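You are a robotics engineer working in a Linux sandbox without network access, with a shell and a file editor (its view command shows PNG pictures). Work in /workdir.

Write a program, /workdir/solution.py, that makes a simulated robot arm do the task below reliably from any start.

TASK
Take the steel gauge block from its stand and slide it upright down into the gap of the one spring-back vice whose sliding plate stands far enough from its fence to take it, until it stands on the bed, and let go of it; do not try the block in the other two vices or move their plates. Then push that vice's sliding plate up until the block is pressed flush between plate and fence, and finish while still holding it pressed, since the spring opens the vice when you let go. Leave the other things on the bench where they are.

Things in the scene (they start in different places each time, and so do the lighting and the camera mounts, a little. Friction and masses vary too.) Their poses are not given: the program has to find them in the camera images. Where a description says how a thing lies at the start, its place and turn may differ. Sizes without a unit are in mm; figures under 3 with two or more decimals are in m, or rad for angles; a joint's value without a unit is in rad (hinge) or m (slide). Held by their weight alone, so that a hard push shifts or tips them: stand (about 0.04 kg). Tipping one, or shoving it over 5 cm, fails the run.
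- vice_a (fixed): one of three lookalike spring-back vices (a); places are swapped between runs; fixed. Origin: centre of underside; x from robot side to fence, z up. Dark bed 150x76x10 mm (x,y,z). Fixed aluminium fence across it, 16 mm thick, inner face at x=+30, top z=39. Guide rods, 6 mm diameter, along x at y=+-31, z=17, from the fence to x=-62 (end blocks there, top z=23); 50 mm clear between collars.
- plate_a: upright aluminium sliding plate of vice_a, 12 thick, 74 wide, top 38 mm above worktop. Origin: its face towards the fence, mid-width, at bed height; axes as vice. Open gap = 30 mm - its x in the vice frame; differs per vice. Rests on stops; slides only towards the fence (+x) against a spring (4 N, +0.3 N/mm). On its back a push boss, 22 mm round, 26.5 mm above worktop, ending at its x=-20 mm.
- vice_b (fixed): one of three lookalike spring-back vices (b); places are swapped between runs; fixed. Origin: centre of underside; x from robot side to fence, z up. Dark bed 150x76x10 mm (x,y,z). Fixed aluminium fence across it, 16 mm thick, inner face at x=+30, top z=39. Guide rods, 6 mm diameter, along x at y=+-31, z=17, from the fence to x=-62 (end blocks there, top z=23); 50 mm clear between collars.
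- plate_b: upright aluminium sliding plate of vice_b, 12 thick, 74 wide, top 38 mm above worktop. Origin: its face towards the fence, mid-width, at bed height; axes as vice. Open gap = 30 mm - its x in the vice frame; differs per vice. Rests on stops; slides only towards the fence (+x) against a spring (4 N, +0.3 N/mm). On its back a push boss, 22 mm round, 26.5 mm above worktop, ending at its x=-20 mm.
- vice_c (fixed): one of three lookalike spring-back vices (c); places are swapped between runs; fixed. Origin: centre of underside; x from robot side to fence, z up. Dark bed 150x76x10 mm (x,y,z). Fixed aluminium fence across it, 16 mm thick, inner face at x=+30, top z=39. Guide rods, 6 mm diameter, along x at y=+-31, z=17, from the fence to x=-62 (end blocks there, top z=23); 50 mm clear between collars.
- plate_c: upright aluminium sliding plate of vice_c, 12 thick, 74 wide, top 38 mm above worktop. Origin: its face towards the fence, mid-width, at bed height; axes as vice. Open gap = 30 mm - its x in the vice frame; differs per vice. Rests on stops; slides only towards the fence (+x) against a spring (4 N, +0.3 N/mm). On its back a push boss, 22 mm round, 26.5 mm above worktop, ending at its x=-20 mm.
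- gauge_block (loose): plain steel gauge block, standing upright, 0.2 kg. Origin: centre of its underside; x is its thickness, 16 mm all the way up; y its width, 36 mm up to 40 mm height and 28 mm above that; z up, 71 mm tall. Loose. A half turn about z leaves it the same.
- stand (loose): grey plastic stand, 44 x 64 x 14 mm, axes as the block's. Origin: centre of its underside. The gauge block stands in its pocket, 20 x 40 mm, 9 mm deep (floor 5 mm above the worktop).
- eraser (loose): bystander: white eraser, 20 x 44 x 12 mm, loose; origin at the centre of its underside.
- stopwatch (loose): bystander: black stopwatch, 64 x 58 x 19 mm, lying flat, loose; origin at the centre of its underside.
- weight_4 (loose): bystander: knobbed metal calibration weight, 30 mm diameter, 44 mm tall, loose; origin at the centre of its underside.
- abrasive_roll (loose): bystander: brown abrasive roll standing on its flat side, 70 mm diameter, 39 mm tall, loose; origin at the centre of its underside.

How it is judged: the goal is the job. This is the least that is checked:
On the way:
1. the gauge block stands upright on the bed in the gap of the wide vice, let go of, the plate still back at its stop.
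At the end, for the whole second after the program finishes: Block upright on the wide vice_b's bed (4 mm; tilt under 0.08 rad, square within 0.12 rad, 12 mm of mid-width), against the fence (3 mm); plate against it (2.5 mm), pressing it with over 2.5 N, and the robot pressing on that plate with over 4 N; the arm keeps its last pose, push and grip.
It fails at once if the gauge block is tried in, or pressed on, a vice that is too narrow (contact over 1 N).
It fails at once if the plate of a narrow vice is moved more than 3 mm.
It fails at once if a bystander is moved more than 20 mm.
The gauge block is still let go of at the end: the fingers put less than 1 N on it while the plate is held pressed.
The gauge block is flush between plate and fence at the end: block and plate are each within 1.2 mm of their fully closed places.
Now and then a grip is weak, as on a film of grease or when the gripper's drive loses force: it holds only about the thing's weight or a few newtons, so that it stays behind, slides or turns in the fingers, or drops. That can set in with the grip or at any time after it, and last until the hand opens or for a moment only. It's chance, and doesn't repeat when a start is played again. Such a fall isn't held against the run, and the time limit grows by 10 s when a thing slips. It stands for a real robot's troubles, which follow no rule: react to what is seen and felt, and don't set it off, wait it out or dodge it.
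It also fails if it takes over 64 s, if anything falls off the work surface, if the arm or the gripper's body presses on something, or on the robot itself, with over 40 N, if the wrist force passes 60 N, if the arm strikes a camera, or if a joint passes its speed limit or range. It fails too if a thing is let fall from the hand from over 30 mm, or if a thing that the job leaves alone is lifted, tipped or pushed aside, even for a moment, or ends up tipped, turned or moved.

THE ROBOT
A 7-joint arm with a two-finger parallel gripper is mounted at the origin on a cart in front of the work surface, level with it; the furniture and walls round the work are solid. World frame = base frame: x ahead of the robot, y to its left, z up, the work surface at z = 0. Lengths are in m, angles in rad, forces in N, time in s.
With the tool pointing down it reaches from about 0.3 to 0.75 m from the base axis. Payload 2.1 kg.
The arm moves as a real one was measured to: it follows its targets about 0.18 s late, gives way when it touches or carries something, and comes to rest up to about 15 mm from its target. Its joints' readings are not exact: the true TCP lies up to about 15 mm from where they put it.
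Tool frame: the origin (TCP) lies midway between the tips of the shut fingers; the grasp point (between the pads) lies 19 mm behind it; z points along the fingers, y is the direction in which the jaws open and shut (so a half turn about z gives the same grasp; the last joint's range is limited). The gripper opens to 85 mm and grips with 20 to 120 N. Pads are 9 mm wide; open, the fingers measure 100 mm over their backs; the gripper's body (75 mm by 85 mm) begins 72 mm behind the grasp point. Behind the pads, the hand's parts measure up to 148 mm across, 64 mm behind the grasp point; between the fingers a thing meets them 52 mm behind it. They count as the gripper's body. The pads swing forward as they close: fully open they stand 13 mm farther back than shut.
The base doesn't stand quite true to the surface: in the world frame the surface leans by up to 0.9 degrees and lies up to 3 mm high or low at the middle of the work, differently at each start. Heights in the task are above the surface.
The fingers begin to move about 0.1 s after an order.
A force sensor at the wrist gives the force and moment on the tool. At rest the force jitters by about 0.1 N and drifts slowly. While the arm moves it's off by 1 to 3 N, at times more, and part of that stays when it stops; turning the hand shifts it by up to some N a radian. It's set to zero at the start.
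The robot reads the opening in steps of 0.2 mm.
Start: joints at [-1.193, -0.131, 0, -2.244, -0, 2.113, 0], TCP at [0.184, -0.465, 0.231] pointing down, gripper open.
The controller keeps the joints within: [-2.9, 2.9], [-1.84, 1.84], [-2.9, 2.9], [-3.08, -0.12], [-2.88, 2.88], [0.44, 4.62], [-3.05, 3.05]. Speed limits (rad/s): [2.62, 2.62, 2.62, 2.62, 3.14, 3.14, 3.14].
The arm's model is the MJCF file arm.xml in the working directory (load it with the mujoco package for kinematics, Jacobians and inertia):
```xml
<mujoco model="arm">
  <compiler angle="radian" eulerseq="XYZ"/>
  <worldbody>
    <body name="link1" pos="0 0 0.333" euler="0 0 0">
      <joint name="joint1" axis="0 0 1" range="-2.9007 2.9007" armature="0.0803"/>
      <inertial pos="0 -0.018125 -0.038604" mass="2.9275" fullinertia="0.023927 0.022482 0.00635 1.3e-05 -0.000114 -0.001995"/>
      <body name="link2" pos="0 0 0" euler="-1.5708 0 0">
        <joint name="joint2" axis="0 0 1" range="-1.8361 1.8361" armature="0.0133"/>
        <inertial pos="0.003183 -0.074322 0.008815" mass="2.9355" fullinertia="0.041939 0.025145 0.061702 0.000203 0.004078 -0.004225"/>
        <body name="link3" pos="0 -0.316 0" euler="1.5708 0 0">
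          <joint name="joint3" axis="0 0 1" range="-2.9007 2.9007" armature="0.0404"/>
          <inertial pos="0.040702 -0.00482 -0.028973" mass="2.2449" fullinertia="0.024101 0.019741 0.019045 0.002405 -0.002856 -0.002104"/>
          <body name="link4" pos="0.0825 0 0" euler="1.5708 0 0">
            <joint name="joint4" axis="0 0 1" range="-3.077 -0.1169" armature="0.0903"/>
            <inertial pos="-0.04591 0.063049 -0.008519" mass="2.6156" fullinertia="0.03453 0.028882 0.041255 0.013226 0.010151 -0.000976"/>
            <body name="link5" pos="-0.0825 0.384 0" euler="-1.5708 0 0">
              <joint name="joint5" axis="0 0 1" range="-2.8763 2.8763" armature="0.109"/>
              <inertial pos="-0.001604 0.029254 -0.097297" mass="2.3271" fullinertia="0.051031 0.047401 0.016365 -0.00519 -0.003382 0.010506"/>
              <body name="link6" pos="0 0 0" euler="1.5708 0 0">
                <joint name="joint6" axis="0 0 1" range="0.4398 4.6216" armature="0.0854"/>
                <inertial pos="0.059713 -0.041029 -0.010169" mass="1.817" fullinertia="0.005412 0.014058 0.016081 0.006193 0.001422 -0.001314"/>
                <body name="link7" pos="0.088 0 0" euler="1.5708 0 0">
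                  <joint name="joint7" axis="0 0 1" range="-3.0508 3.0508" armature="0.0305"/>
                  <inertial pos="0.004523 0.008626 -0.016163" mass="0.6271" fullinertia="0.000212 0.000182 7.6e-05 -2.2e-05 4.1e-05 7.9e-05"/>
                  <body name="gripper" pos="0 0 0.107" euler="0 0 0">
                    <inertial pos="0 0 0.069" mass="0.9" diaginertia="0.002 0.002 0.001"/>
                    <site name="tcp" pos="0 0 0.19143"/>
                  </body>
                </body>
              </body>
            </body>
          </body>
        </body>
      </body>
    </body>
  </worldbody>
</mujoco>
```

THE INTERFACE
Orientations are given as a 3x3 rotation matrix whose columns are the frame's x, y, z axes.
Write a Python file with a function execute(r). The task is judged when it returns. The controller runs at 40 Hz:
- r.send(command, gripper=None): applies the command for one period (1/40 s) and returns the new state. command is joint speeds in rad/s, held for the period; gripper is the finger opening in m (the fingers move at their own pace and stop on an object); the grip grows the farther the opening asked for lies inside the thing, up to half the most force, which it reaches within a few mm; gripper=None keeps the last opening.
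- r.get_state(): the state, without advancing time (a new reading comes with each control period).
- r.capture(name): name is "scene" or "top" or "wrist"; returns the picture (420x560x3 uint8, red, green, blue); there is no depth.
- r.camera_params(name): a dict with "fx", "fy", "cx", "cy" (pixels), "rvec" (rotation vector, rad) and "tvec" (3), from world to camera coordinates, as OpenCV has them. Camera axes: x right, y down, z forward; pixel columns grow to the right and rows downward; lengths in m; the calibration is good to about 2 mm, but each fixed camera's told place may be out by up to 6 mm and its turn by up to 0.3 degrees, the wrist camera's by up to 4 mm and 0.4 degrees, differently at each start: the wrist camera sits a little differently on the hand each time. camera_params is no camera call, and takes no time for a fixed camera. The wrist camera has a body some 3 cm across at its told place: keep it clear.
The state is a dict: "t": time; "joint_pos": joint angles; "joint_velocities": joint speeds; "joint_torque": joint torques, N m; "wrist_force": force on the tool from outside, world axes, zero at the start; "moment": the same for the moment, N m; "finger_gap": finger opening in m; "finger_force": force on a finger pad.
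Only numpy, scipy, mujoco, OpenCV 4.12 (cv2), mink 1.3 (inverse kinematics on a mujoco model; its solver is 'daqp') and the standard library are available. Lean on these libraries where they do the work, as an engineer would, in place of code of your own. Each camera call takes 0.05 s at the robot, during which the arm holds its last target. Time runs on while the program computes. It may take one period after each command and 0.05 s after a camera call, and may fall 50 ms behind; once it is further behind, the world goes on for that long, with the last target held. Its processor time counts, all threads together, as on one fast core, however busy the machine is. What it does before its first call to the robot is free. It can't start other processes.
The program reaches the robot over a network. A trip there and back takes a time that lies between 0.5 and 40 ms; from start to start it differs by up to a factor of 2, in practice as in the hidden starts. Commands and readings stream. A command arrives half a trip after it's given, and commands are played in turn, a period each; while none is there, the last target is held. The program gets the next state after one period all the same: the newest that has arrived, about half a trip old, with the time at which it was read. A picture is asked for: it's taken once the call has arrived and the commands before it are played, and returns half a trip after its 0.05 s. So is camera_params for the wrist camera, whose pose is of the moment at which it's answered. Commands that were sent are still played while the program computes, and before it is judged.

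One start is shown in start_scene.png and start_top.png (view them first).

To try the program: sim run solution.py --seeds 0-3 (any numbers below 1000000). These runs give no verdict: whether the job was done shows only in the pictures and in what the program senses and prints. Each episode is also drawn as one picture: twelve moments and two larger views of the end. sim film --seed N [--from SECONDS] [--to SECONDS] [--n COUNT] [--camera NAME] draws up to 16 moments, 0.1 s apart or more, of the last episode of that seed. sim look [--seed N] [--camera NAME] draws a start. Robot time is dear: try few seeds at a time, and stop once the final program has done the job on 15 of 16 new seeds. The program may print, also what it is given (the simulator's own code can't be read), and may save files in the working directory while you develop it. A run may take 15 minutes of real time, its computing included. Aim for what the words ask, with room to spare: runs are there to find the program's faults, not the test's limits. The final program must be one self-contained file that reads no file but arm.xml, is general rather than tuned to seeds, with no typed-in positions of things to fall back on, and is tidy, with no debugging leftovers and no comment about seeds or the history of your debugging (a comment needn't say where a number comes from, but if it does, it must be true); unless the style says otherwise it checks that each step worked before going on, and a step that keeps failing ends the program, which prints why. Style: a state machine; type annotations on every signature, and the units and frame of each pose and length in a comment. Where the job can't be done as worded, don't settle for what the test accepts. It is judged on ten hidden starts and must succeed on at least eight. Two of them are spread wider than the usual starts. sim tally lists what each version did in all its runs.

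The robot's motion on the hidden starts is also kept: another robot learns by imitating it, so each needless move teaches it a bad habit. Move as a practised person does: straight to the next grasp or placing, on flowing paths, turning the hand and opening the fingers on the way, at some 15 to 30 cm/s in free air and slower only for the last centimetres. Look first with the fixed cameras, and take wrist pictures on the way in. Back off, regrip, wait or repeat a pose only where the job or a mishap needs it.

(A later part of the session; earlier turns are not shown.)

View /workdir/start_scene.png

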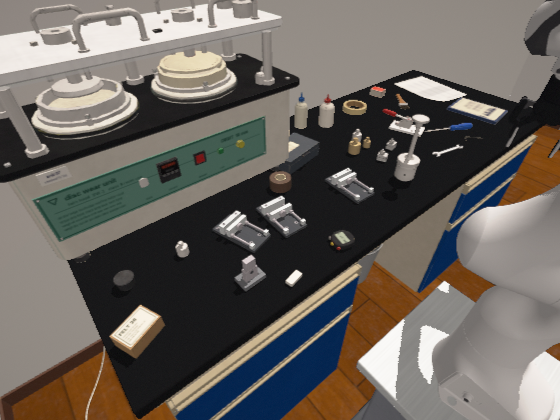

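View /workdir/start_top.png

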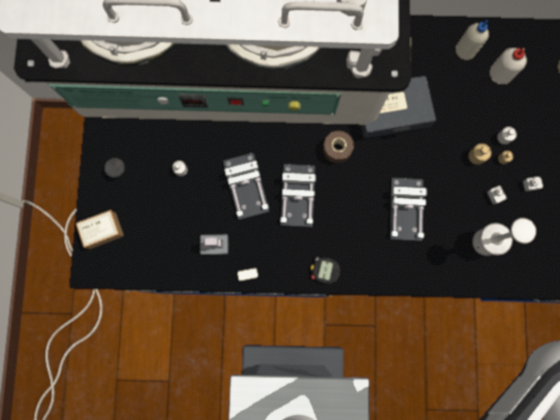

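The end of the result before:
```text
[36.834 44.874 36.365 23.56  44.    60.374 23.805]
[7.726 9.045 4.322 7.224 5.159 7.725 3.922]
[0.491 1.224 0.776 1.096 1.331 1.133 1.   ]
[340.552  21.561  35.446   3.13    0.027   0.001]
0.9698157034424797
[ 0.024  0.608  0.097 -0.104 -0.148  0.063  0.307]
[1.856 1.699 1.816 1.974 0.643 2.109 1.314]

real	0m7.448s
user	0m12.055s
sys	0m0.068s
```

```bash
cd /workdir; cat > t4.py <<'E'
import pickle,numpy as np,cv2,mujoco,glob
log,pics=pickle.load(open('data/survey.pkl','rb'))
m=mujoco.MjModel.from_xml_path('arm.xml');D=mujoco.MjData(m)
c=pics[0][1];D.qpos[:]=pics[0][2]['joint_pos'];mujoco.mj_kinematics(m,D);R=D.site_xmat[0].reshape(3,3);p=D.site_xpos[0];Rc=cv2.Rodrigues(c['rvec'])[0]
def pr(x):
    P=Rc@(R@np.array(x)*1e-3+p)+c['tvec'];return P[:2]/P[2]*c['fx']+[c['cx'],c['cy']]
S=[pickle.load(open(f,'rb'))['wrist'][0] for f in sorted(glob.glob('data/start*'))]
rows=[]
for im in (pics[2][0],S[1]):
    row=[]
    for s,x0 in((1,135),(-1,415)):
        o=cv2.resize(cv2.convertScaleAbs(im[250:350,x0:x0+100,::-1],alpha=1.4),None,fx=7,fy=7,interpolation=cv2.INTER_CUBIC)
        for x in(-4.5,4.5):
            for z in(-13,-32,-51):
                u=(pr([x,s*42.7,z])-[x0,250]+.5)*7;cv2.circle(o,tuple(u.astype(int)),3,(0,0,255),-1)
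        row.append(o)
    rows.append(np.hstack(row))
cv2.imwrite('m.png',np.vstack(rows))
E
python t4.py; for s in $(seq 4 27); do sim look --seed $s --camera top >/dev/null; done; python -c "
import cv2,numpy as np
I=[cv2.imread(f'pics/look_{i}.png')[100:310,60:520] for i in range(7,31)]
cv2.imwrite('m2.png',np.vstack([np.hstack(I[i:i+4]) for i in range(0,24,4)]))"
```

View /workdir/m.png

View /workdir/m2.png

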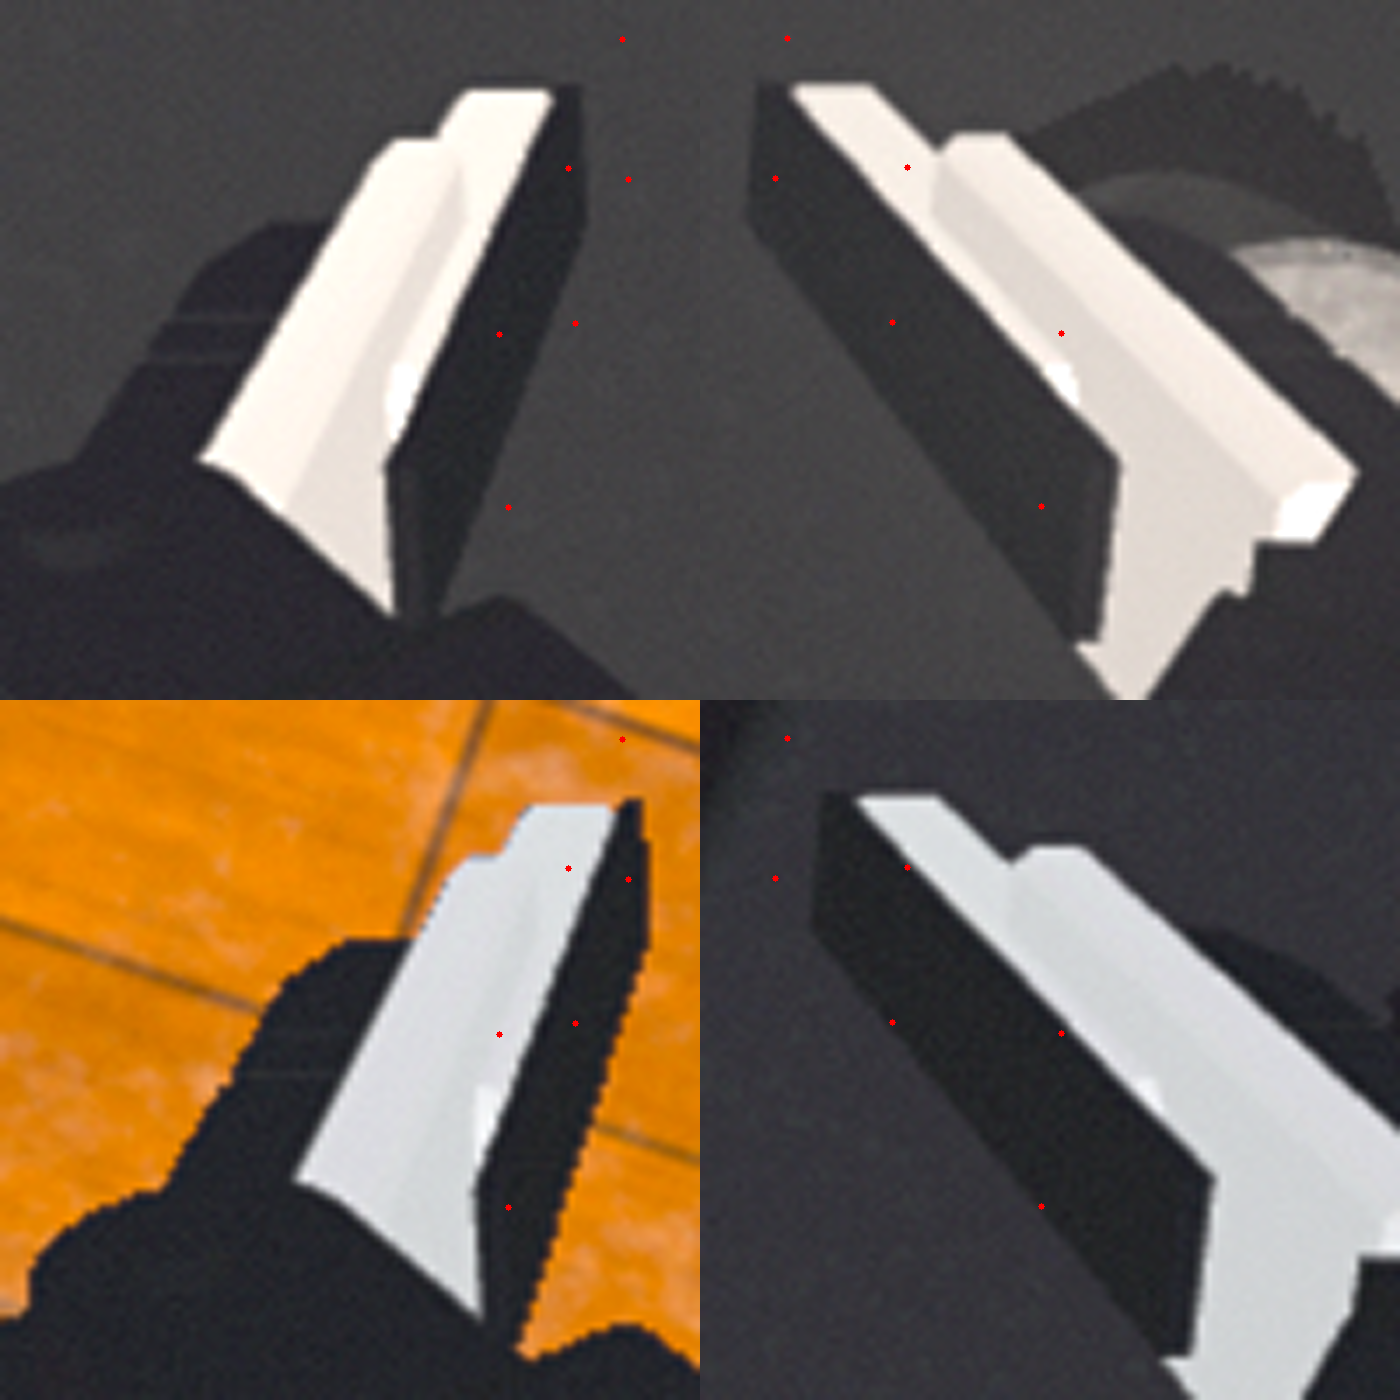

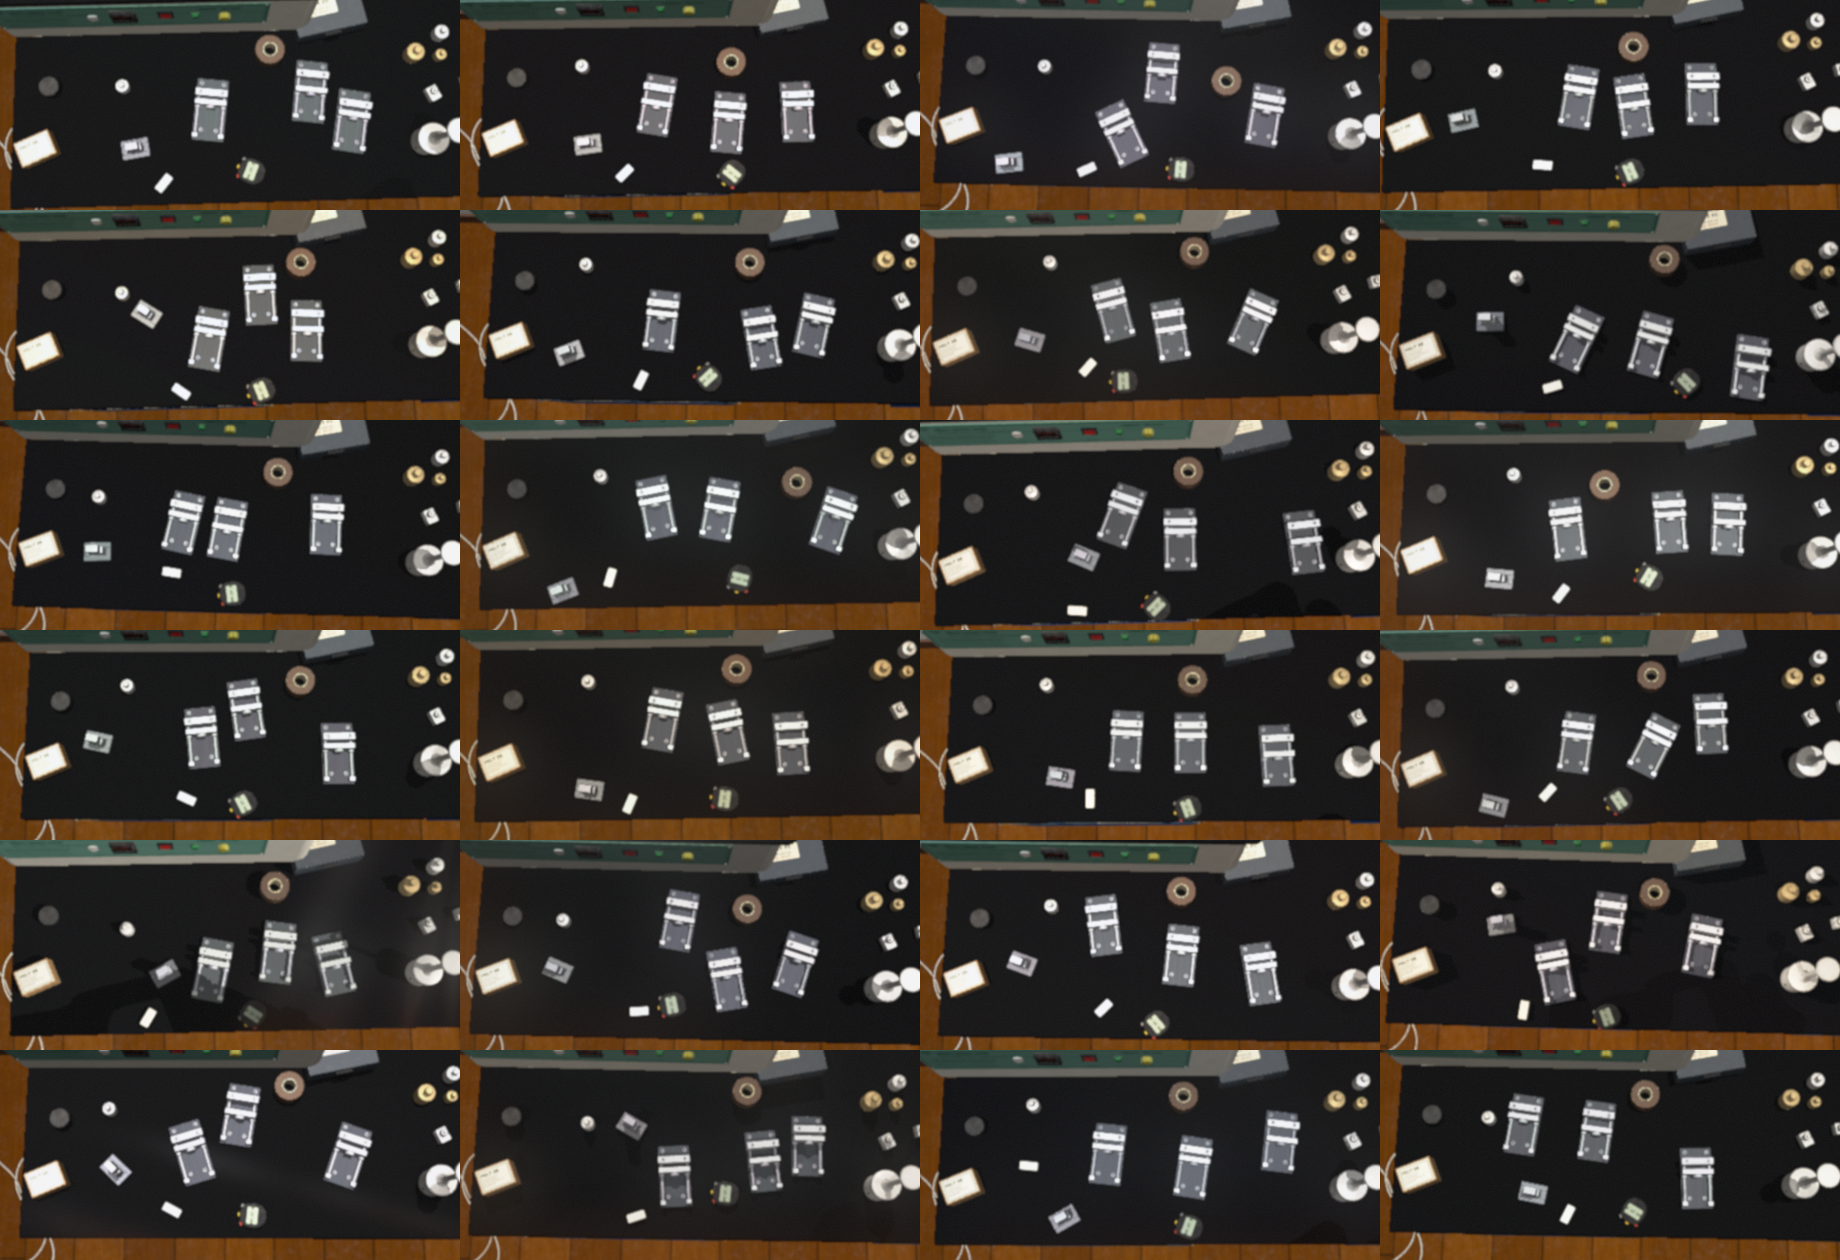

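```bash
cd /workdir; mkdir -p src; cat > src/a_head.py <<'E'
"""Stand the gauge block in the wide spring-back vice and hold that vice pressed shut.

The fixed cameras find the stand and the vices and measure the gaps. The wrist camera, its
mount corrected from the fingertips, refines each pose on the way in by fitting box models to
the edges in the picture. The wrist force ends the insertion and sets the final push.

Units are m, rad, s and N unless a comment says mm or px. A pose is a 4x4 matrix; poses and
points are in the world (base) frame unless a comment names another frame.
"""

from collections import deque
from collections.abc import Callable, Sequence
from dataclasses import dataclass
from enum import Enum, auto
from functools import cached_property
from itertools import product
from typing import Any

import cv2
import mink
import mujoco
import numpy as np
from scipy.ndimage import gaussian_filter1d, map_coordinates

Array = np.ndarray
Pose = np.ndarray  # 4x4 rigid transform, m

MM = 1e-3
PERIOD = 1 / 40  # s
UP = np.array([0.0, 0.0, 1.0])


# ---------------------------------------------------------------- geometry

def pose_of(position: Sequence[float] = (0, 0, 0), turn: Sequence[float] = (0, 0, 0)) -> Pose:
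    """Pose from a position (m) and a rotation vector (rad), both in the parent frame."""
    pose = np.eye(4)
    pose[:3, :3] = cv2.Rodrigues(np.array(turn, float))[0]
    pose[:3, 3] = position
    return pose


def apply(pose: Pose, points: Array) -> Array:
    """Points (m) taken from the pose's own frame to its parent frame."""
    return points @ pose[:3, :3].T + pose[:3, 3]


def moved(pose: Pose, shift: Sequence[float], turn: Sequence[float] = (0, 0, 0)) -> Pose:
    """The pose shifted (m) and turned about its own origin (rad), along the parent's axes."""
    result = pose_of(pose[:3, 3] + shift, turn)
    result[:3, :3] = result[:3, :3] @ pose[:3, :3]
    return result


def difference(goal: Pose, start: Pose) -> Array:
    """The shift (m) and turn (rad), along the parent's axes, that take start to goal."""
    turn = mink.SO3.from_matrix(goal[:3, :3] @ start[:3, :3].T).log()
    return np.concatenate([goal[:3, 3] - start[:3, 3], turn])


def lean(pose: Pose) -> float:
    """Angle (rad) between the pose's z axis and its parent's."""
    return float(np.arccos(np.clip(pose[2, 2], -1, 1)))


class Shape:
    """A union of boxes, with points sampled along its outer edges (m, own frame)."""

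    def __init__(self, boxes: Sequence[Sequence[float]], spacing: float = np.inf) -> None:
        # Each box is (x0, x1, y0, y1, z0, z1) in mm; spacing is the mm between edge points.
        self.boxes = np.sort(np.reshape(boxes, (-1, 3, 2)), axis=2) * MM
        points, tangents, owners = [], [], []
        for (owner, box), axis, i, j in product(enumerate(self.boxes), range(3), (0, 1), (0, 1)):
            count = int((box[axis, 1] - box[axis, 0]) / MM / spacing)
            for k in range(count):
                share = np.roll([(k + 0.5) / count, i, j], axis)
                points.append(box[:, 0] + share * (box[:, 1] - box[:, 0]))
                tangents.append(axis)
                owners.append(owner)
        points = np.reshape(points, (-1, 3))
        probes = points[:, None, None] + 0.1 * MM * np.array(list(product((-1, 1), repeat=3)))[:, None]
        solid = ((probes > self.boxes[..., 0]) & (probes < self.boxes[..., 1])).all(3).any(2)
        outer = solid.sum(1) == 2  # two octants of eight are filled along a convex edge
        self.points = points[outer]
        self.tangents = np.eye(3)[tangents][outer]
        self.owners = np.array(owners, int)[outer]

    def blocks(self, pose: Pose, eye: Array, targets: Array, reach: float) -> Array:
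        """Whether each ray from the eye meets the shape within reach times its target's distance."""
        inverse = np.linalg.inv(pose)
        origin = apply(inverse, eye)
        rays = (apply(inverse, targets) - origin + 1e-12).T
        low, high = ((self.boxes[..., side] - origin)[..., None] / rays for side in (0, 1))
        enter, leave = np.minimum(low, high).max(1), np.maximum(low, high).min(1)
        return ((enter < leave) & (enter < reach) & (leave > 0)).any(0)


Body = tuple[Shape, Pose]

# Shapes, in mm in each thing's own frame.
BLOCK_BOXES = [(-8, 8, -18, 18, 0, 40), (-8, 8, -14, 14, 40, 71)]
STAND_BOXES = [(-22, 22, -32, 32, -5, 9)]  # in the frame of a block standing in its pocket
BLOCK = Shape(BLOCK_BOXES, 2.5)
STAND = Shape(STAND_BOXES, 3)
BLOCK_ON_STAND = Shape(BLOCK_BOXES + STAND_BOXES, 3)
PLATE_BOX = 0  # index of the sliding plate among a vice's boxes

BLOCK_THICKNESS = 0.016  # m, along the block's x
BLOCK_NECK = 0.028  # m, width of the block's upper part, along its y
BED_TOP = 0.010  # m, vice z
FENCE_TOP = 0.039  # m, vice z
FENCE_FACE = 0.030  # m, vice x
BOSS_HEIGHT = 0.0265  # m, vice z
BOSS_DEPTH = 0.020  # m, from the plate's face back to the end of its boss, along vice x


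def vice_shape(gap: float) -> Shape:
    """Plate, fence, bed and end blocks of a vice that stands open by gap (m)."""
    face = (FENCE_FACE - gap) / MM  # mm, vice x
    return Shape([(face - 12, face, -37, 37, 10, 38), (30, 46, -38, 38, 10, 39),
                  (-75, 75, -38, 38, 0, 10), (-67, -57, 25, 37, 10, 23),
                  (-67, -57, -37, -25, 10, 23)], 4.5)


def hand_shape(opening: float) -> Shape:
    """A generous hull of the hand at a finger opening (m), tool frame: what it may hide."""
    half = opening / MM / 2  # mm, tool y
    tip = 1 - 13 * (opening / 0.085) ** 2  # mm, tool z
    boxes = [(-38, 38, -43, 43, -140, -88)]
    for side in (-1, 1):
        boxes += [(-6, 6, side * (half - 0.5), side * (half + 13), -60, tip),
                  (-16, 16, side * (half + 2), side * (half + 22), -90, tip - 34),
                  (-21, 21, side * (half + 2), side * 75, -120, tip - 48)]
    return Shape(boxes)


E
cat > src/b_vision.py <<'E'
# ---------------------------------------------------------------- edge fitting

DIRECTIONS = 8  # edge directions told apart in the coarse search


class View:
    """A picture with its camera's lens and pose."""

    def __init__(self, picture: Array, params: dict[str, Any], camera: Pose | None = None) -> None:
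        # The least colour channel keeps the grey parts bright and dims coloured ones.
        red, green, blue = cv2.split(picture)
        self.grey = cv2.min(cv2.min(red, green), blue).astype(np.float32)
        self.focal = np.array([params["fx"], params["fy"]])  # px
        self.centre = np.array([params["cx"], params["cy"]])  # px
        self.camera = np.linalg.inv(pose_of(params["tvec"], params["rvec"])) if camera is None else camera
        self.eye = self.camera[:3, 3]

    def project(self, points: Array) -> Array:
        """Pixels of world points."""
        local = (points - self.eye) @ self.camera[:3, :3]
        return local[..., :2] / local[..., 2:] * self.focal + self.centre

    def rays(self, pixels: Array) -> Array:
        """World directions of pixels, scaled to unit depth."""
        return np.c_[(pixels - self.centre) / self.focal, np.ones(len(pixels))] @ self.camera[:3, :3].T

    def sample(self, pixels: Array) -> Array:
        """Brightness at fractional pixels."""
        return map_coordinates(self.grey, [pixels[..., 1], pixels[..., 0]], order=1, mode="nearest")

    @cached_property
    def edge_maps(self) -> list[Array]:
        """For each direction, how clear an edge (0 to 255) lies at or beside each pixel."""
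        dx, dy = (cv2.Sobel(self.grey, cv2.CV_32F, i, 1 - i, scale=1 / 8) for i in (1, 0))
        size, angle = cv2.cartToPolar(dx, dy)
        strength = cv2.convertScaleAbs(size / (size + 8), alpha=255)
        angle = cv2.convertScaleAbs(angle, alpha=255 / (2 * np.pi))
        maps = []
        for k in range(DIRECTIONS):
            table = 255 * np.cos(np.linspace(0, 2 * np.pi, 256) - k * np.pi / DIRECTIONS) ** 8
            response = cv2.multiply(strength, cv2.LUT(angle, table.astype(np.uint8)), scale=1 / 255)
            maps.append(cv2.blur(cv2.dilate(response, None), (3, 3)))
        return maps


def trace(view: View, shape: Shape, pose: Pose, chosen: Array) -> tuple[Array, Array, Array]:
    """World places, pixels and picture normals of the chosen edge points."""
    points = apply(pose, shape.points[chosen])
    pixels = view.project(points)
    along = view.project(points + MM * shape.tangents[chosen] @ pose[:3, :3].T) - pixels
    normals = along[:, ::-1] * [1, -1] / (np.linalg.norm(along, axis=1, keepdims=True) + 1e-12)
    return points, pixels, normals


def visible_edges(view: View, shape: Shape, pose: Pose, others: Sequence[Body]) -> Array:
    """Indices of the edge points in sight, less those too near the outline to tell from it."""
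    chosen = np.arange(len(shape.points))
    points, pixels, normals = trace(view, shape, pose, chosen)
    seen = ((pixels > 6) & (pixels < np.array(view.grey.shape[::-1]) - 7)).all(1)
    for body, body_pose in [(shape, pose), *others]:
        seen[seen] = ~body.blocks(body_pose, view.eye, points[seen], 0.999)
    steps = np.array([-0.1, 0.1, -3, 3])[:, None, None]  # px
    beside = view.eye + view.rays((pixels[seen] + steps * normals[seen]).reshape(-1, 2))
    covered = shape.blocks(pose, view.eye, beside, np.inf).reshape(4, -1)
    return chosen[seen][~covered[:2].all(0) | covered.all(0)]


def search(view: View, shape: Shape, guesses: Sequence[Pose], radius: int,
           others: Sequence[Body] = ()) -> list[tuple[float, Pose]]:
    """Slide each guess up to radius px across the picture; scores (0 to 1) and poses, best first."""
    results = []
    for guess in guesses:
        points, pixels, normals = trace(view, shape, guess, visible_edges(view, shape, guess, others))
        kinds = np.rint(np.arctan2(normals[:, 1], normals[:, 0]) * DIRECTIONS / np.pi).astype(int)
        pixels = np.rint(pixels).astype(int)
        inside = ((pixels >= radius) & (pixels < np.array(view.grey.shape[::-1]) - radius)).all(1)
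        if inside.sum() < 12:
            results.append((0.0, guess))
            continue
        total = np.zeros((2 * radius + 1, 2 * radius + 1), np.int32)
        for (u, v), kind in zip(pixels[inside].tolist(), (kinds[inside] % DIRECTIONS).tolist()):
            total += view.edge_maps[kind][v - radius:v + radius + 1, u - radius:u + radius + 1]
        _, best, _, place = cv2.minMaxLoc(total)
        depth = (points.mean(0) - view.eye) @ view.camera[:3, 2]
        shift = view.camera[:3, :2] @ ((np.array(place) - radius) / view.focal * depth)
        results.append((best / 255 / inside.sum(), moved(guess, shift)))
    return sorted(results, key=lambda result: -result[0])


@dataclass
class Fit:
    """A shape laid on the edges of one or more pictures."""

    pose: Pose
    support: float  # share of the edge points in sight that lie on an edge of the picture
    slide: float  # m that the sliding box lies farther along the shape's x than modelled


def refine(views: Sequence[View], shape: Shape, pose: Pose, spread: Sequence[float],
           others: Sequence[Body] = (), sliding_box: int = -1) -> Fit:
    """Pull the shape onto the nearest edges by reweighted least squares.

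    spread says how far the given pose is trusted: shift (m) and turn (rad) along world axes.
    """
    offsets = np.arange(-6, 6.01, 0.5)  # px along an edge's normal
    stiffness = 1 / np.square([*spread, 0.002])
    start, slide, support = pose, 0.0, 0.0
    chosen = [visible_edges(view, shape, pose, others) for view in views]
    if min(map(len, chosen)) < 12:
        return Fit(pose, support, slide)
    for reach in (3.5, 2.5, 2.0, 1.5, 1.2):  # px
        rows, misses, weights = [], [], []
        for view, index in zip(views, chosen):
            points, _, normals = trace(view, shape, pose, index)
            sliding = shape.owners[index] == sliding_box
            points = points + np.outer(sliding * slide, pose[:3, 0])
            pixels = view.project(points)
            lines = pixels[:, None] + offsets[:, None] * normals[:, None]
            along = normals[:, None, ::-1] * [1, -1]
            profile = view.sample(np.stack([lines - along, lines, lines + along])).mean(0)
            slope = 2 * np.abs(gaussian_filter1d(profile, 1.2, order=1, mode="nearest"))
            before, here, after = slope[:, :-2], slope[:, 1:-1], slope[:, 2:]
            merit = ((here >= before) & (here > after) & (here > 2)) * np.sqrt(here)
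            merit = merit * np.exp(-0.5 * (offsets[1:-1] / reach) ** 2)
            peak = np.arange(len(index)), merit.argmax(1)
            bend = np.maximum(2 * here[peak] - before[peak] - after[peak], 1e-6)
            misses.append(offsets[1:-1][peak[1]] + np.clip((after[peak] - before[peak]) / bend, -1, 1) / 4)
            weights.append((merit[peak] > 0) * here[peak] / (here[peak] + 10))
            motion = view.project(points[:, None] + 1e-5 * np.eye(3)) - pixels[:, None]
            by_shift = np.einsum("nij,nj->ni", motion, normals) / 1e-5  # px/m
            rows.append(np.c_[by_shift, np.cross(points - pose[:3, 3], by_shift),
                              sliding * (by_shift @ pose[:3, 0])])
        jacobian, miss, weight = np.vstack(rows), np.concatenate(misses), np.concatenate(weights)
        support = float(np.mean((weight > 0) & (np.abs(miss) < 1)))
        weight = 4 * weight / (1 + (miss / (0.6 * reach)) ** 2) ** 2
        drift = np.append(difference(pose, start), slide)
        step = np.linalg.solve(jacobian.T * weight @ jacobian + np.diag(stiffness),
                               jacobian.T @ (weight * miss) - stiffness * drift)
        pose, slide = moved(pose, step[:3], step[3:6]), slide + step[6]
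    return Fit(pose, support, slide)


ON_BENCH = (0.01, 0.01, 0.01, 0.01, 0.01, 0.05)  # m, rad: spread of a level thing seen from the wrist


def locate(view: View, shape: Shape, guess: Pose, others: Sequence[Body], sliding_box: int = -1) -> Fit:
    """Find a thing on the bench in a wrist picture, from a guess that may be 3 cm out."""
    sight = guess[:3, 3] - view.eye
    guesses = [moved(guess, sight * scale, UP * yaw)
               for scale, yaw in product((-0.035, 0, 0.035), (-0.04, 0, 0.04))]
    fits = [refine([view], shape, pose, ON_BENCH, others, sliding_box)
            for _, pose in search(view, shape, guesses, 42, others)[:2]]
    return max(fits, key=lambda fit: fit.support)


# The bright metal backs of the pads of the fully open hand; mm, tool frame.
OPEN_FINGERS = Shape([(-4.4, -4.1, side * 44.2, side * 49.0, -51, -13.2) for side in (-1, 1)], 0.9)


def wrist_mount(view: View, tool: Pose) -> Fit:
    """The wrist camera's true pose in the tool frame, from where it sees the open fingers."""
    guesses = [tool @ pose_of((0, 0, depth)) for depth in (-0.003, 0, 0.003)]
    fit = refine([view], OPEN_FINGERS, search(view, OPEN_FINGERS, guesses, 16)[0][1],
                 (0.004, 0.004, 0.004, 1e-5, 1e-5, 0.003))
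    return Fit(np.linalg.inv(fit.pose) @ view.camera, fit.support, 0.0)


# ---------------------------------------------------------------- survey by the fixed cameras

CELL = 0.0025  # m, side of a cell in a plan of the bench
PLAN_X = np.arange(0.27, 0.80, CELL)  # m, world: the stretch ahead that the arm reaches
PLAN_Y = np.arange(-0.58, 0.58, CELL)  # m, world


@dataclass
class Vice:
    """A vice's pose and open gap (m)."""

    pose: Pose
    gap: float


def plan_view(view: View, height: float) -> Array:
    """The picture laid flat on the world plane z = height (m), its highlights compressed."""
    x, y = np.meshgrid(PLAN_X, PLAN_Y, indexing="ij")
    pixels = view.project(np.dstack([x, y, np.full_like(x, height)])).astype(np.float32)
    return np.sqrt(cv2.remap(view.grey, pixels, None, cv2.INTER_LINEAR, borderMode=cv2.BORDER_REPLICATE))


def best_matches(plan: Array, patches: Sequence[Sequence[float]], yaws: Array, count: int) -> list[Pose]:
    """The count separate poses at z = 0 where the plan looks most like the patches.

    A patch is (x0, x1, y0, y1, shade), mm in the thing's frame; the first is the background.
    """
    half = int(np.hypot(patches[0][1], patches[0][3]) * MM / CELL)
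    x, y = np.mgrid[-half:half + 1, -half:half + 1] * CELL / MM
    plan = cv2.copyMakeBorder(plan, half, half, half, half, cv2.BORDER_REPLICATE)
    scores = []
    for yaw in yaws:
        u, v = x * np.cos(yaw) + y * np.sin(yaw), y * np.cos(yaw) - x * np.sin(yaw)
        template = np.full(x.shape, np.nan, np.float32)
        for x0, x1, y0, y1, shade in patches:
            template[(u > x0) & (u < x1) & (v > y0) & (v < y1)] = shade
        template = np.nan_to_num(template - np.nanmean(template))
        scores.append(cv2.matchTemplate(plan, template / np.abs(template).sum(), cv2.TM_CCORR))
    best = np.max(scores, axis=0)
    poses = []
    for _ in range(count):
        column, row = cv2.minMaxLoc(best)[3]
        yaw = yaws[np.argmax([score[row, column] for score in scores])]
        poses.append(pose_of((PLAN_X[row], PLAN_Y[column], 0), UP * yaw))
        cv2.circle(best, (column, row), int(0.75 * half), float(best.min()), -1)
    return poses


def measure_gap(top: View, vice: Pose) -> float:
    """A vice's open gap (m), from the spacing of the bright tops of its fence and plate."""
    step = 0.25  # mm
    along = np.arange(-35, 60, step)  # mm, vice x
    x, y = np.meshgrid(along, [-22, -19, -16, 16, 19, 22])  # mm: between the boss and the rods
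    profile = top.sample(top.project(apply(vice, np.dstack([x, y, np.full_like(x, 38.5)]) * MM))).mean(0)
    slope = gaussian_filter1d(profile, 1 / step, order=1)

    def bar_start(width: float, low: float, high: float) -> float:
        """Vice x (mm), between low and high, where a bright bar of this width (mm) begins."""
        contrast = np.maximum(slope, 0) * np.maximum(-np.roll(slope, -int(width / step)), 0)
        return along[np.argmax(contrast * ((along > low) & (along < high)))]

    fence = bar_start(16, 25, 35)
    return (fence - bar_start(12, -30, fence - 15) - 12) * MM


FROM_AFAR = (0.01, 0.01, 0.001, 0.002, 0.002, 0.1)  # m, rad: spread of a level thing in a fixed camera


def find_vices(top: View) -> list[Vice]:
    """The three vices, widest gap first."""
    patches = [(-85, 85, -47, 47, 0), (-75, 75, -38, 38, 0.55), (-67, 30, 27, 36, 0.9),
               (-67, 30, -36, -27, 0.9), (-5, 20, -37, 37, 0.75), (30, 46, -38, 38, 1)]
    guesses = best_matches(plan_view(top, 0.025), patches, np.arange(-0.96, 0.97, 0.08), 7)
    shape = vice_shape(BLOCK_THICKNESS)
    shape.points[shape.owners == PLATE_BOX] = 0  # hidden inside the bed: the plate's place is unknown
    fits = sorted((refine([top], shape, guess, FROM_AFAR) for guess in guesses), key=lambda fit: -fit.support)
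    print("vice support", [round(f.support, 2) for f in fits])  #DBG
    vices = [Vice(fit.pose, measure_gap(top, fit.pose)) for fit in fits[:3] if fit.support > 0.5]
    return sorted(vices, key=lambda vice: -vice.gap)


E
cat > t5.py <<'E'
exec(open('src/a_head.py').read()+open('src/b_vision.py').read())
import pickle,glob,time
cv2.setNumThreads(1)
np.set_printoptions(precision=1,suppress=True,linewidth=200)
S=[pickle.load(open(f,'rb')) for f in sorted(glob.glob('data/start*'))]
m=mujoco.MjModel.from_xml_path('arm.xml');D=mujoco.MjData(m)
def fk(q):
    D.qpos[:]=q;mujoco.mj_kinematics(m,D);T=np.eye(4);T[:3,3]=D.site_xpos[0];T[:3,:3]=D.site_xmat[0].reshape(3,3);return T
def draw(im,v,sh,p,oth=(),sz=600):
    px=trace(v,sh,p,visible_edges(v,sh,p,oth))[1];c=(px.max(0)+px.min(0))/2;w=np.ptp(px,axis=0).max()+24;k=sz/w
    o=cv2.warpAffine(im[...,::-1].copy(),np.array([[k,0,sz/2-k*c[0]],[0,k,sz/2-k*c[1]]]),(sz,sz),flags=cv2.INTER_CUBIC)
    for u in px: cv2.circle(o,tuple(np.rint((u-c)*k+sz/2).astype(int).tolist()),1,(0,0,255),-1)
    return o
P=lambda T:difference(T,np.eye(4))*1e3
if __name__=='__main__':
  out=[]
  for d in S[::-1]:
    tool=fk(d['s']['joint_pos']);v=View(*d['wrist']);f=wrist_mount(v,tool);print('mount',f.support,difference(f.pose,np.linalg.inv(tool)@v.camera)*1e3)
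    out.append(draw(d['wrist'][0],v,OPEN_FINGERS,v.camera@np.linalg.inv(f.pose)))
    t=time.process_time();V=find_vices(View(*d['top']));print(time.process_time()-t,[(P(x.pose),x.gap) for x in V])
  mount=f.pose
  log,pics=pickle.load(open('data/survey.pkl','rb'))
  for i in range(1,9):
    im,c,s0,s1,_=pics[i];tool=fk(s0['joint_pos']);sh=BLOCK_ON_STAND if i<4 else vice_shape(V[0].gap);t=time.process_time();v=View(im,c,tool@mount);oth=[(hand_shape(s0['finger_gap']),tool)]
    f=locate(v,sh,pose_of((.525,.37,.005),UP*-.45) if i<4 else V[0].pose,oth,-1 if i<4 else 0)
    print(i,round(time.process_time()-t,3),P(f.pose),round(f.support,2),round(f.slide*1e3,1))
    if i<4: g=refine([v],BLOCK,f.pose,(.002,.002,.0003,.003,.003,.03),oth+[(STAND,f.pose)]);print('     ',P(g.pose),g.support)
    if i!=3: out.append(draw(im,v,sh,f.pose,oth))
  cv2.imwrite('m.png',np.vstack([np.hstack(out[i:i+3]) for i in(0,3,6)]))
  for i in range(7,31):
    V=find_vices(View(cv2.imread(f'pics/look_{i}.png'),S[0]['top'][1]));print(i-3,[round(x.gap*1e3,1) for x in V])
E
OMP_NUM_THREADS=1 python t5.py
```

View /workdir/m.png

```text
mount 0.6195652173913043 [-2.5  1.5  3.2 -0.  -0.   3.2]
vice support [0.82, 0.8, 0.76, 0.25, 0.2, 0.18, 0.17]
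0.11285234799999999 [(array([ 523. , -132.5,    0.2,   -0. ,   -0.2,   88.2]), np.float64(0.02425)), (array([ 576.8,   72. ,    0.2,   -0.1,   -0.2, -514.4]), np.float64(0.0115)), (array([ 597.5, -254.2,   -0. ,    0.1,   -0.4,  -97.7]), np.float64(0.00925))]
mount 0.7445652173913043 [-1.9 -2.3  2.7 -0.   0.   2.2]
vice support [0.99, 0.89, 0.87, 0.23, 0.19, 0.18, 0.11]
0.10672510900000004 [(array([ 486.8, -148.9,    0.3,    0.1,    0. ,  -34.6]), np.float64(0.02375)), (array([536.5,  83.4,   0. ,   0.1,  -0.2, 147.1]), np.float64(0.010750000000000001)), (array([558.4, -41.9,   0. ,  -0. ,  -0.1,   4.8]), np.float64(0.009000000000000001))]
1 0.022 [ 540.1  356.8    5.4   -5.6   -9.9 -465.7] 0.97 0.0
      [ 540.   356.9    5.4   -5.4   -9.3 -459.5] 0.9320388349514563
2 0.02 [ 538.6  358.     6.    -5.9   -8.4 -463.1] 0.97 0.0
      [ 538.6  358.1    6.    -4.8   -8.4 -460.3] 0.9607843137254902
3 0.02 [ 538.6  358.1    6.    -3.2   -5.8 -462.2] 0.97 0.0
      [ 538.6  358.2    6.    -1.3   -5.9 -466.2] 0.9454545454545454
4 0.024 [ 496.7 -166.2    2.4   -9.     1.4  -31.8] 0.9 -0.2
5 0.022 [ 496.6 -164.8    1.9   -9.2   -0.6  -30.8] 0.85 -0.0
6 0.023 [ 496.7 -165.2    2.1  -11.2   -0.5  -31.5] 0.8 -0.0
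7 0.025 [ 497.5 -165.    -0.3  -10.8    2.5  -28.2] 0.72 0.8
8 0.02 [ 497.7 -161.5    3.1   -6.8   -9.8  -27.3] 0.82 0.4
vice support [0.93, 0.88, 0.75, 0.24, 0.23, 0.21, 0.14]
4 [np.float64(23.8), np.float64(10.5), np.float64(8.8)]
vice support [0.81, 0.68, 0.66, 0.26, 0.25, 0.21, 0.16]
5 [np.float64(23.0), np.float64(10.2), np.float64(8.2)]
vice support [0.8, 0.75, 0.69, 0.26, 0.23, 0.19, 0.17]
6 [np.float64(23.2), np.float64(10.5), np.float64(8.5)]
vice support [0.87, 0.82, 0.74, 0.2, 0.19, 0.16, 0.11]
7 [np.float64(24.0), np.float64(11.2), np.float64(8.2)]
vice support [0.77, 0.77, 0.72, 0.26, 0.21, 0.16, 0.15]
8 [np.float64(23.0), np.float64(10.2), np.float64(8.5)]
vice support [0.75, 0.73, 0.72, 0.27, 0.2, 0.18, 0.1]
9 [np.float64(23.2), np.float64(10.2), np.float64(8.5)]
vice support [0.77, 0.74, 0.67, 0.23, 0.22, 0.15, 0.14]
10 [np.float64(23.2), np.float64(10.5), np.float64(8.5)]
vice support [0.85, 0.83, 0.75, 0.26, 0.22, 0.17, 0.12]
11 [np.float64(23.8), np.float64(10.8), np.float64(9.0)]
vice support [0.78, 0.7, 0.65, 0.28, 0.22, 0.2, 0.15]
12 [np.float64(22.5), np.float64(10.2), np.float64(8.2)]
vice support [0.96, 0.89, 0.73, 0.28, 0.16, 0.15, 0.15]
13 [np.float64(23.8), np.float64(10.8), np.float64(9.2)]
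vice support [0.84, 0.77, 0.77, 0.26, 0.24, 0.23, 0.11]
14 [np.float64(23.8), np.float64(10.8), np.float64(8.8)]
vice support [0.83, 0.75, 0.69, 0.25, 0.23, 0.23, 0.09]
15 [np.float64(24.0), np.float64(10.2), np.float64(8.5)]
vice support [0.81, 0.73, 0.7, 0.22, 0.21, 0.19, 0.12]
16 [np.float64(23.0), np.float64(10.2), np.float64(8.8)]
vice support [0.82, 0.8, 0.75, 0.24, 0.22, 0.21, 0.11]
17 [np.float64(24.0), np.float64(11.2), np.float64(9.2)]
vice support [0.81, 0.76, 0.74, 0.27, 0.21, 0.17, 0.14]
18 [np.float64(23.0), np.float64(10.8), np.float64(9.0)]
vice support [0.76, 0.74, 0.7, 0.22, 0.22, 0.21, 0.11]
19 [np.float64(22.5), np.float64(10.2), np.float64(8.5)]
vice support [0.86, 0.81, 0.65, 0.22, 0.19, 0.18, 0.15]
20 [np.float64(23.2), np.float64(10.5), np.float64(9.0)]
vice support [0.81, 0.8, 0.66, 0.2, 0.2, 0.16, 0.13]
21 [np.float64(23.0), np.float64(10.5), np.float64(8.2)]
vice support [0.73, 0.7, 0.69, 0.16, 0.16, 0.14, 0.14]
22 [np.float64(23.2), np.float64(10.2), np.float64(8.8)]
vice support [0.82, 0.79, 0.69, 0.23, 0.2, 0.19, 0.18]
23 [np.float64(22.5), np.float64(10.2), np.float64(8.5)]
vice support [0.95, 0.91, 0.8, 0.25, 0.22, 0.19, 0.18]
24 [np.float64(23.8), np.float64(11.0), np.float64(9.0)]
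vice support [0.78, 0.7, 0.55, 0.25, 0.22, 0.13, 0.08]
25 [np.float64(23.0), np.float64(10.2), np.float64(8.2)]
vice support [0.82, 0.79, 0.73, 0.23, 0.19, 0.16, 0.15]
26 [np.float64(23.5), np.float64(10.2), np.float64(8.8)]
vice support [0.74, 0.72, 0.62, 0.3, 0.19, 0.19, 0.1]
27 [np.float64(22.8), np.float64(10.5), np.float64(8.5)]
```

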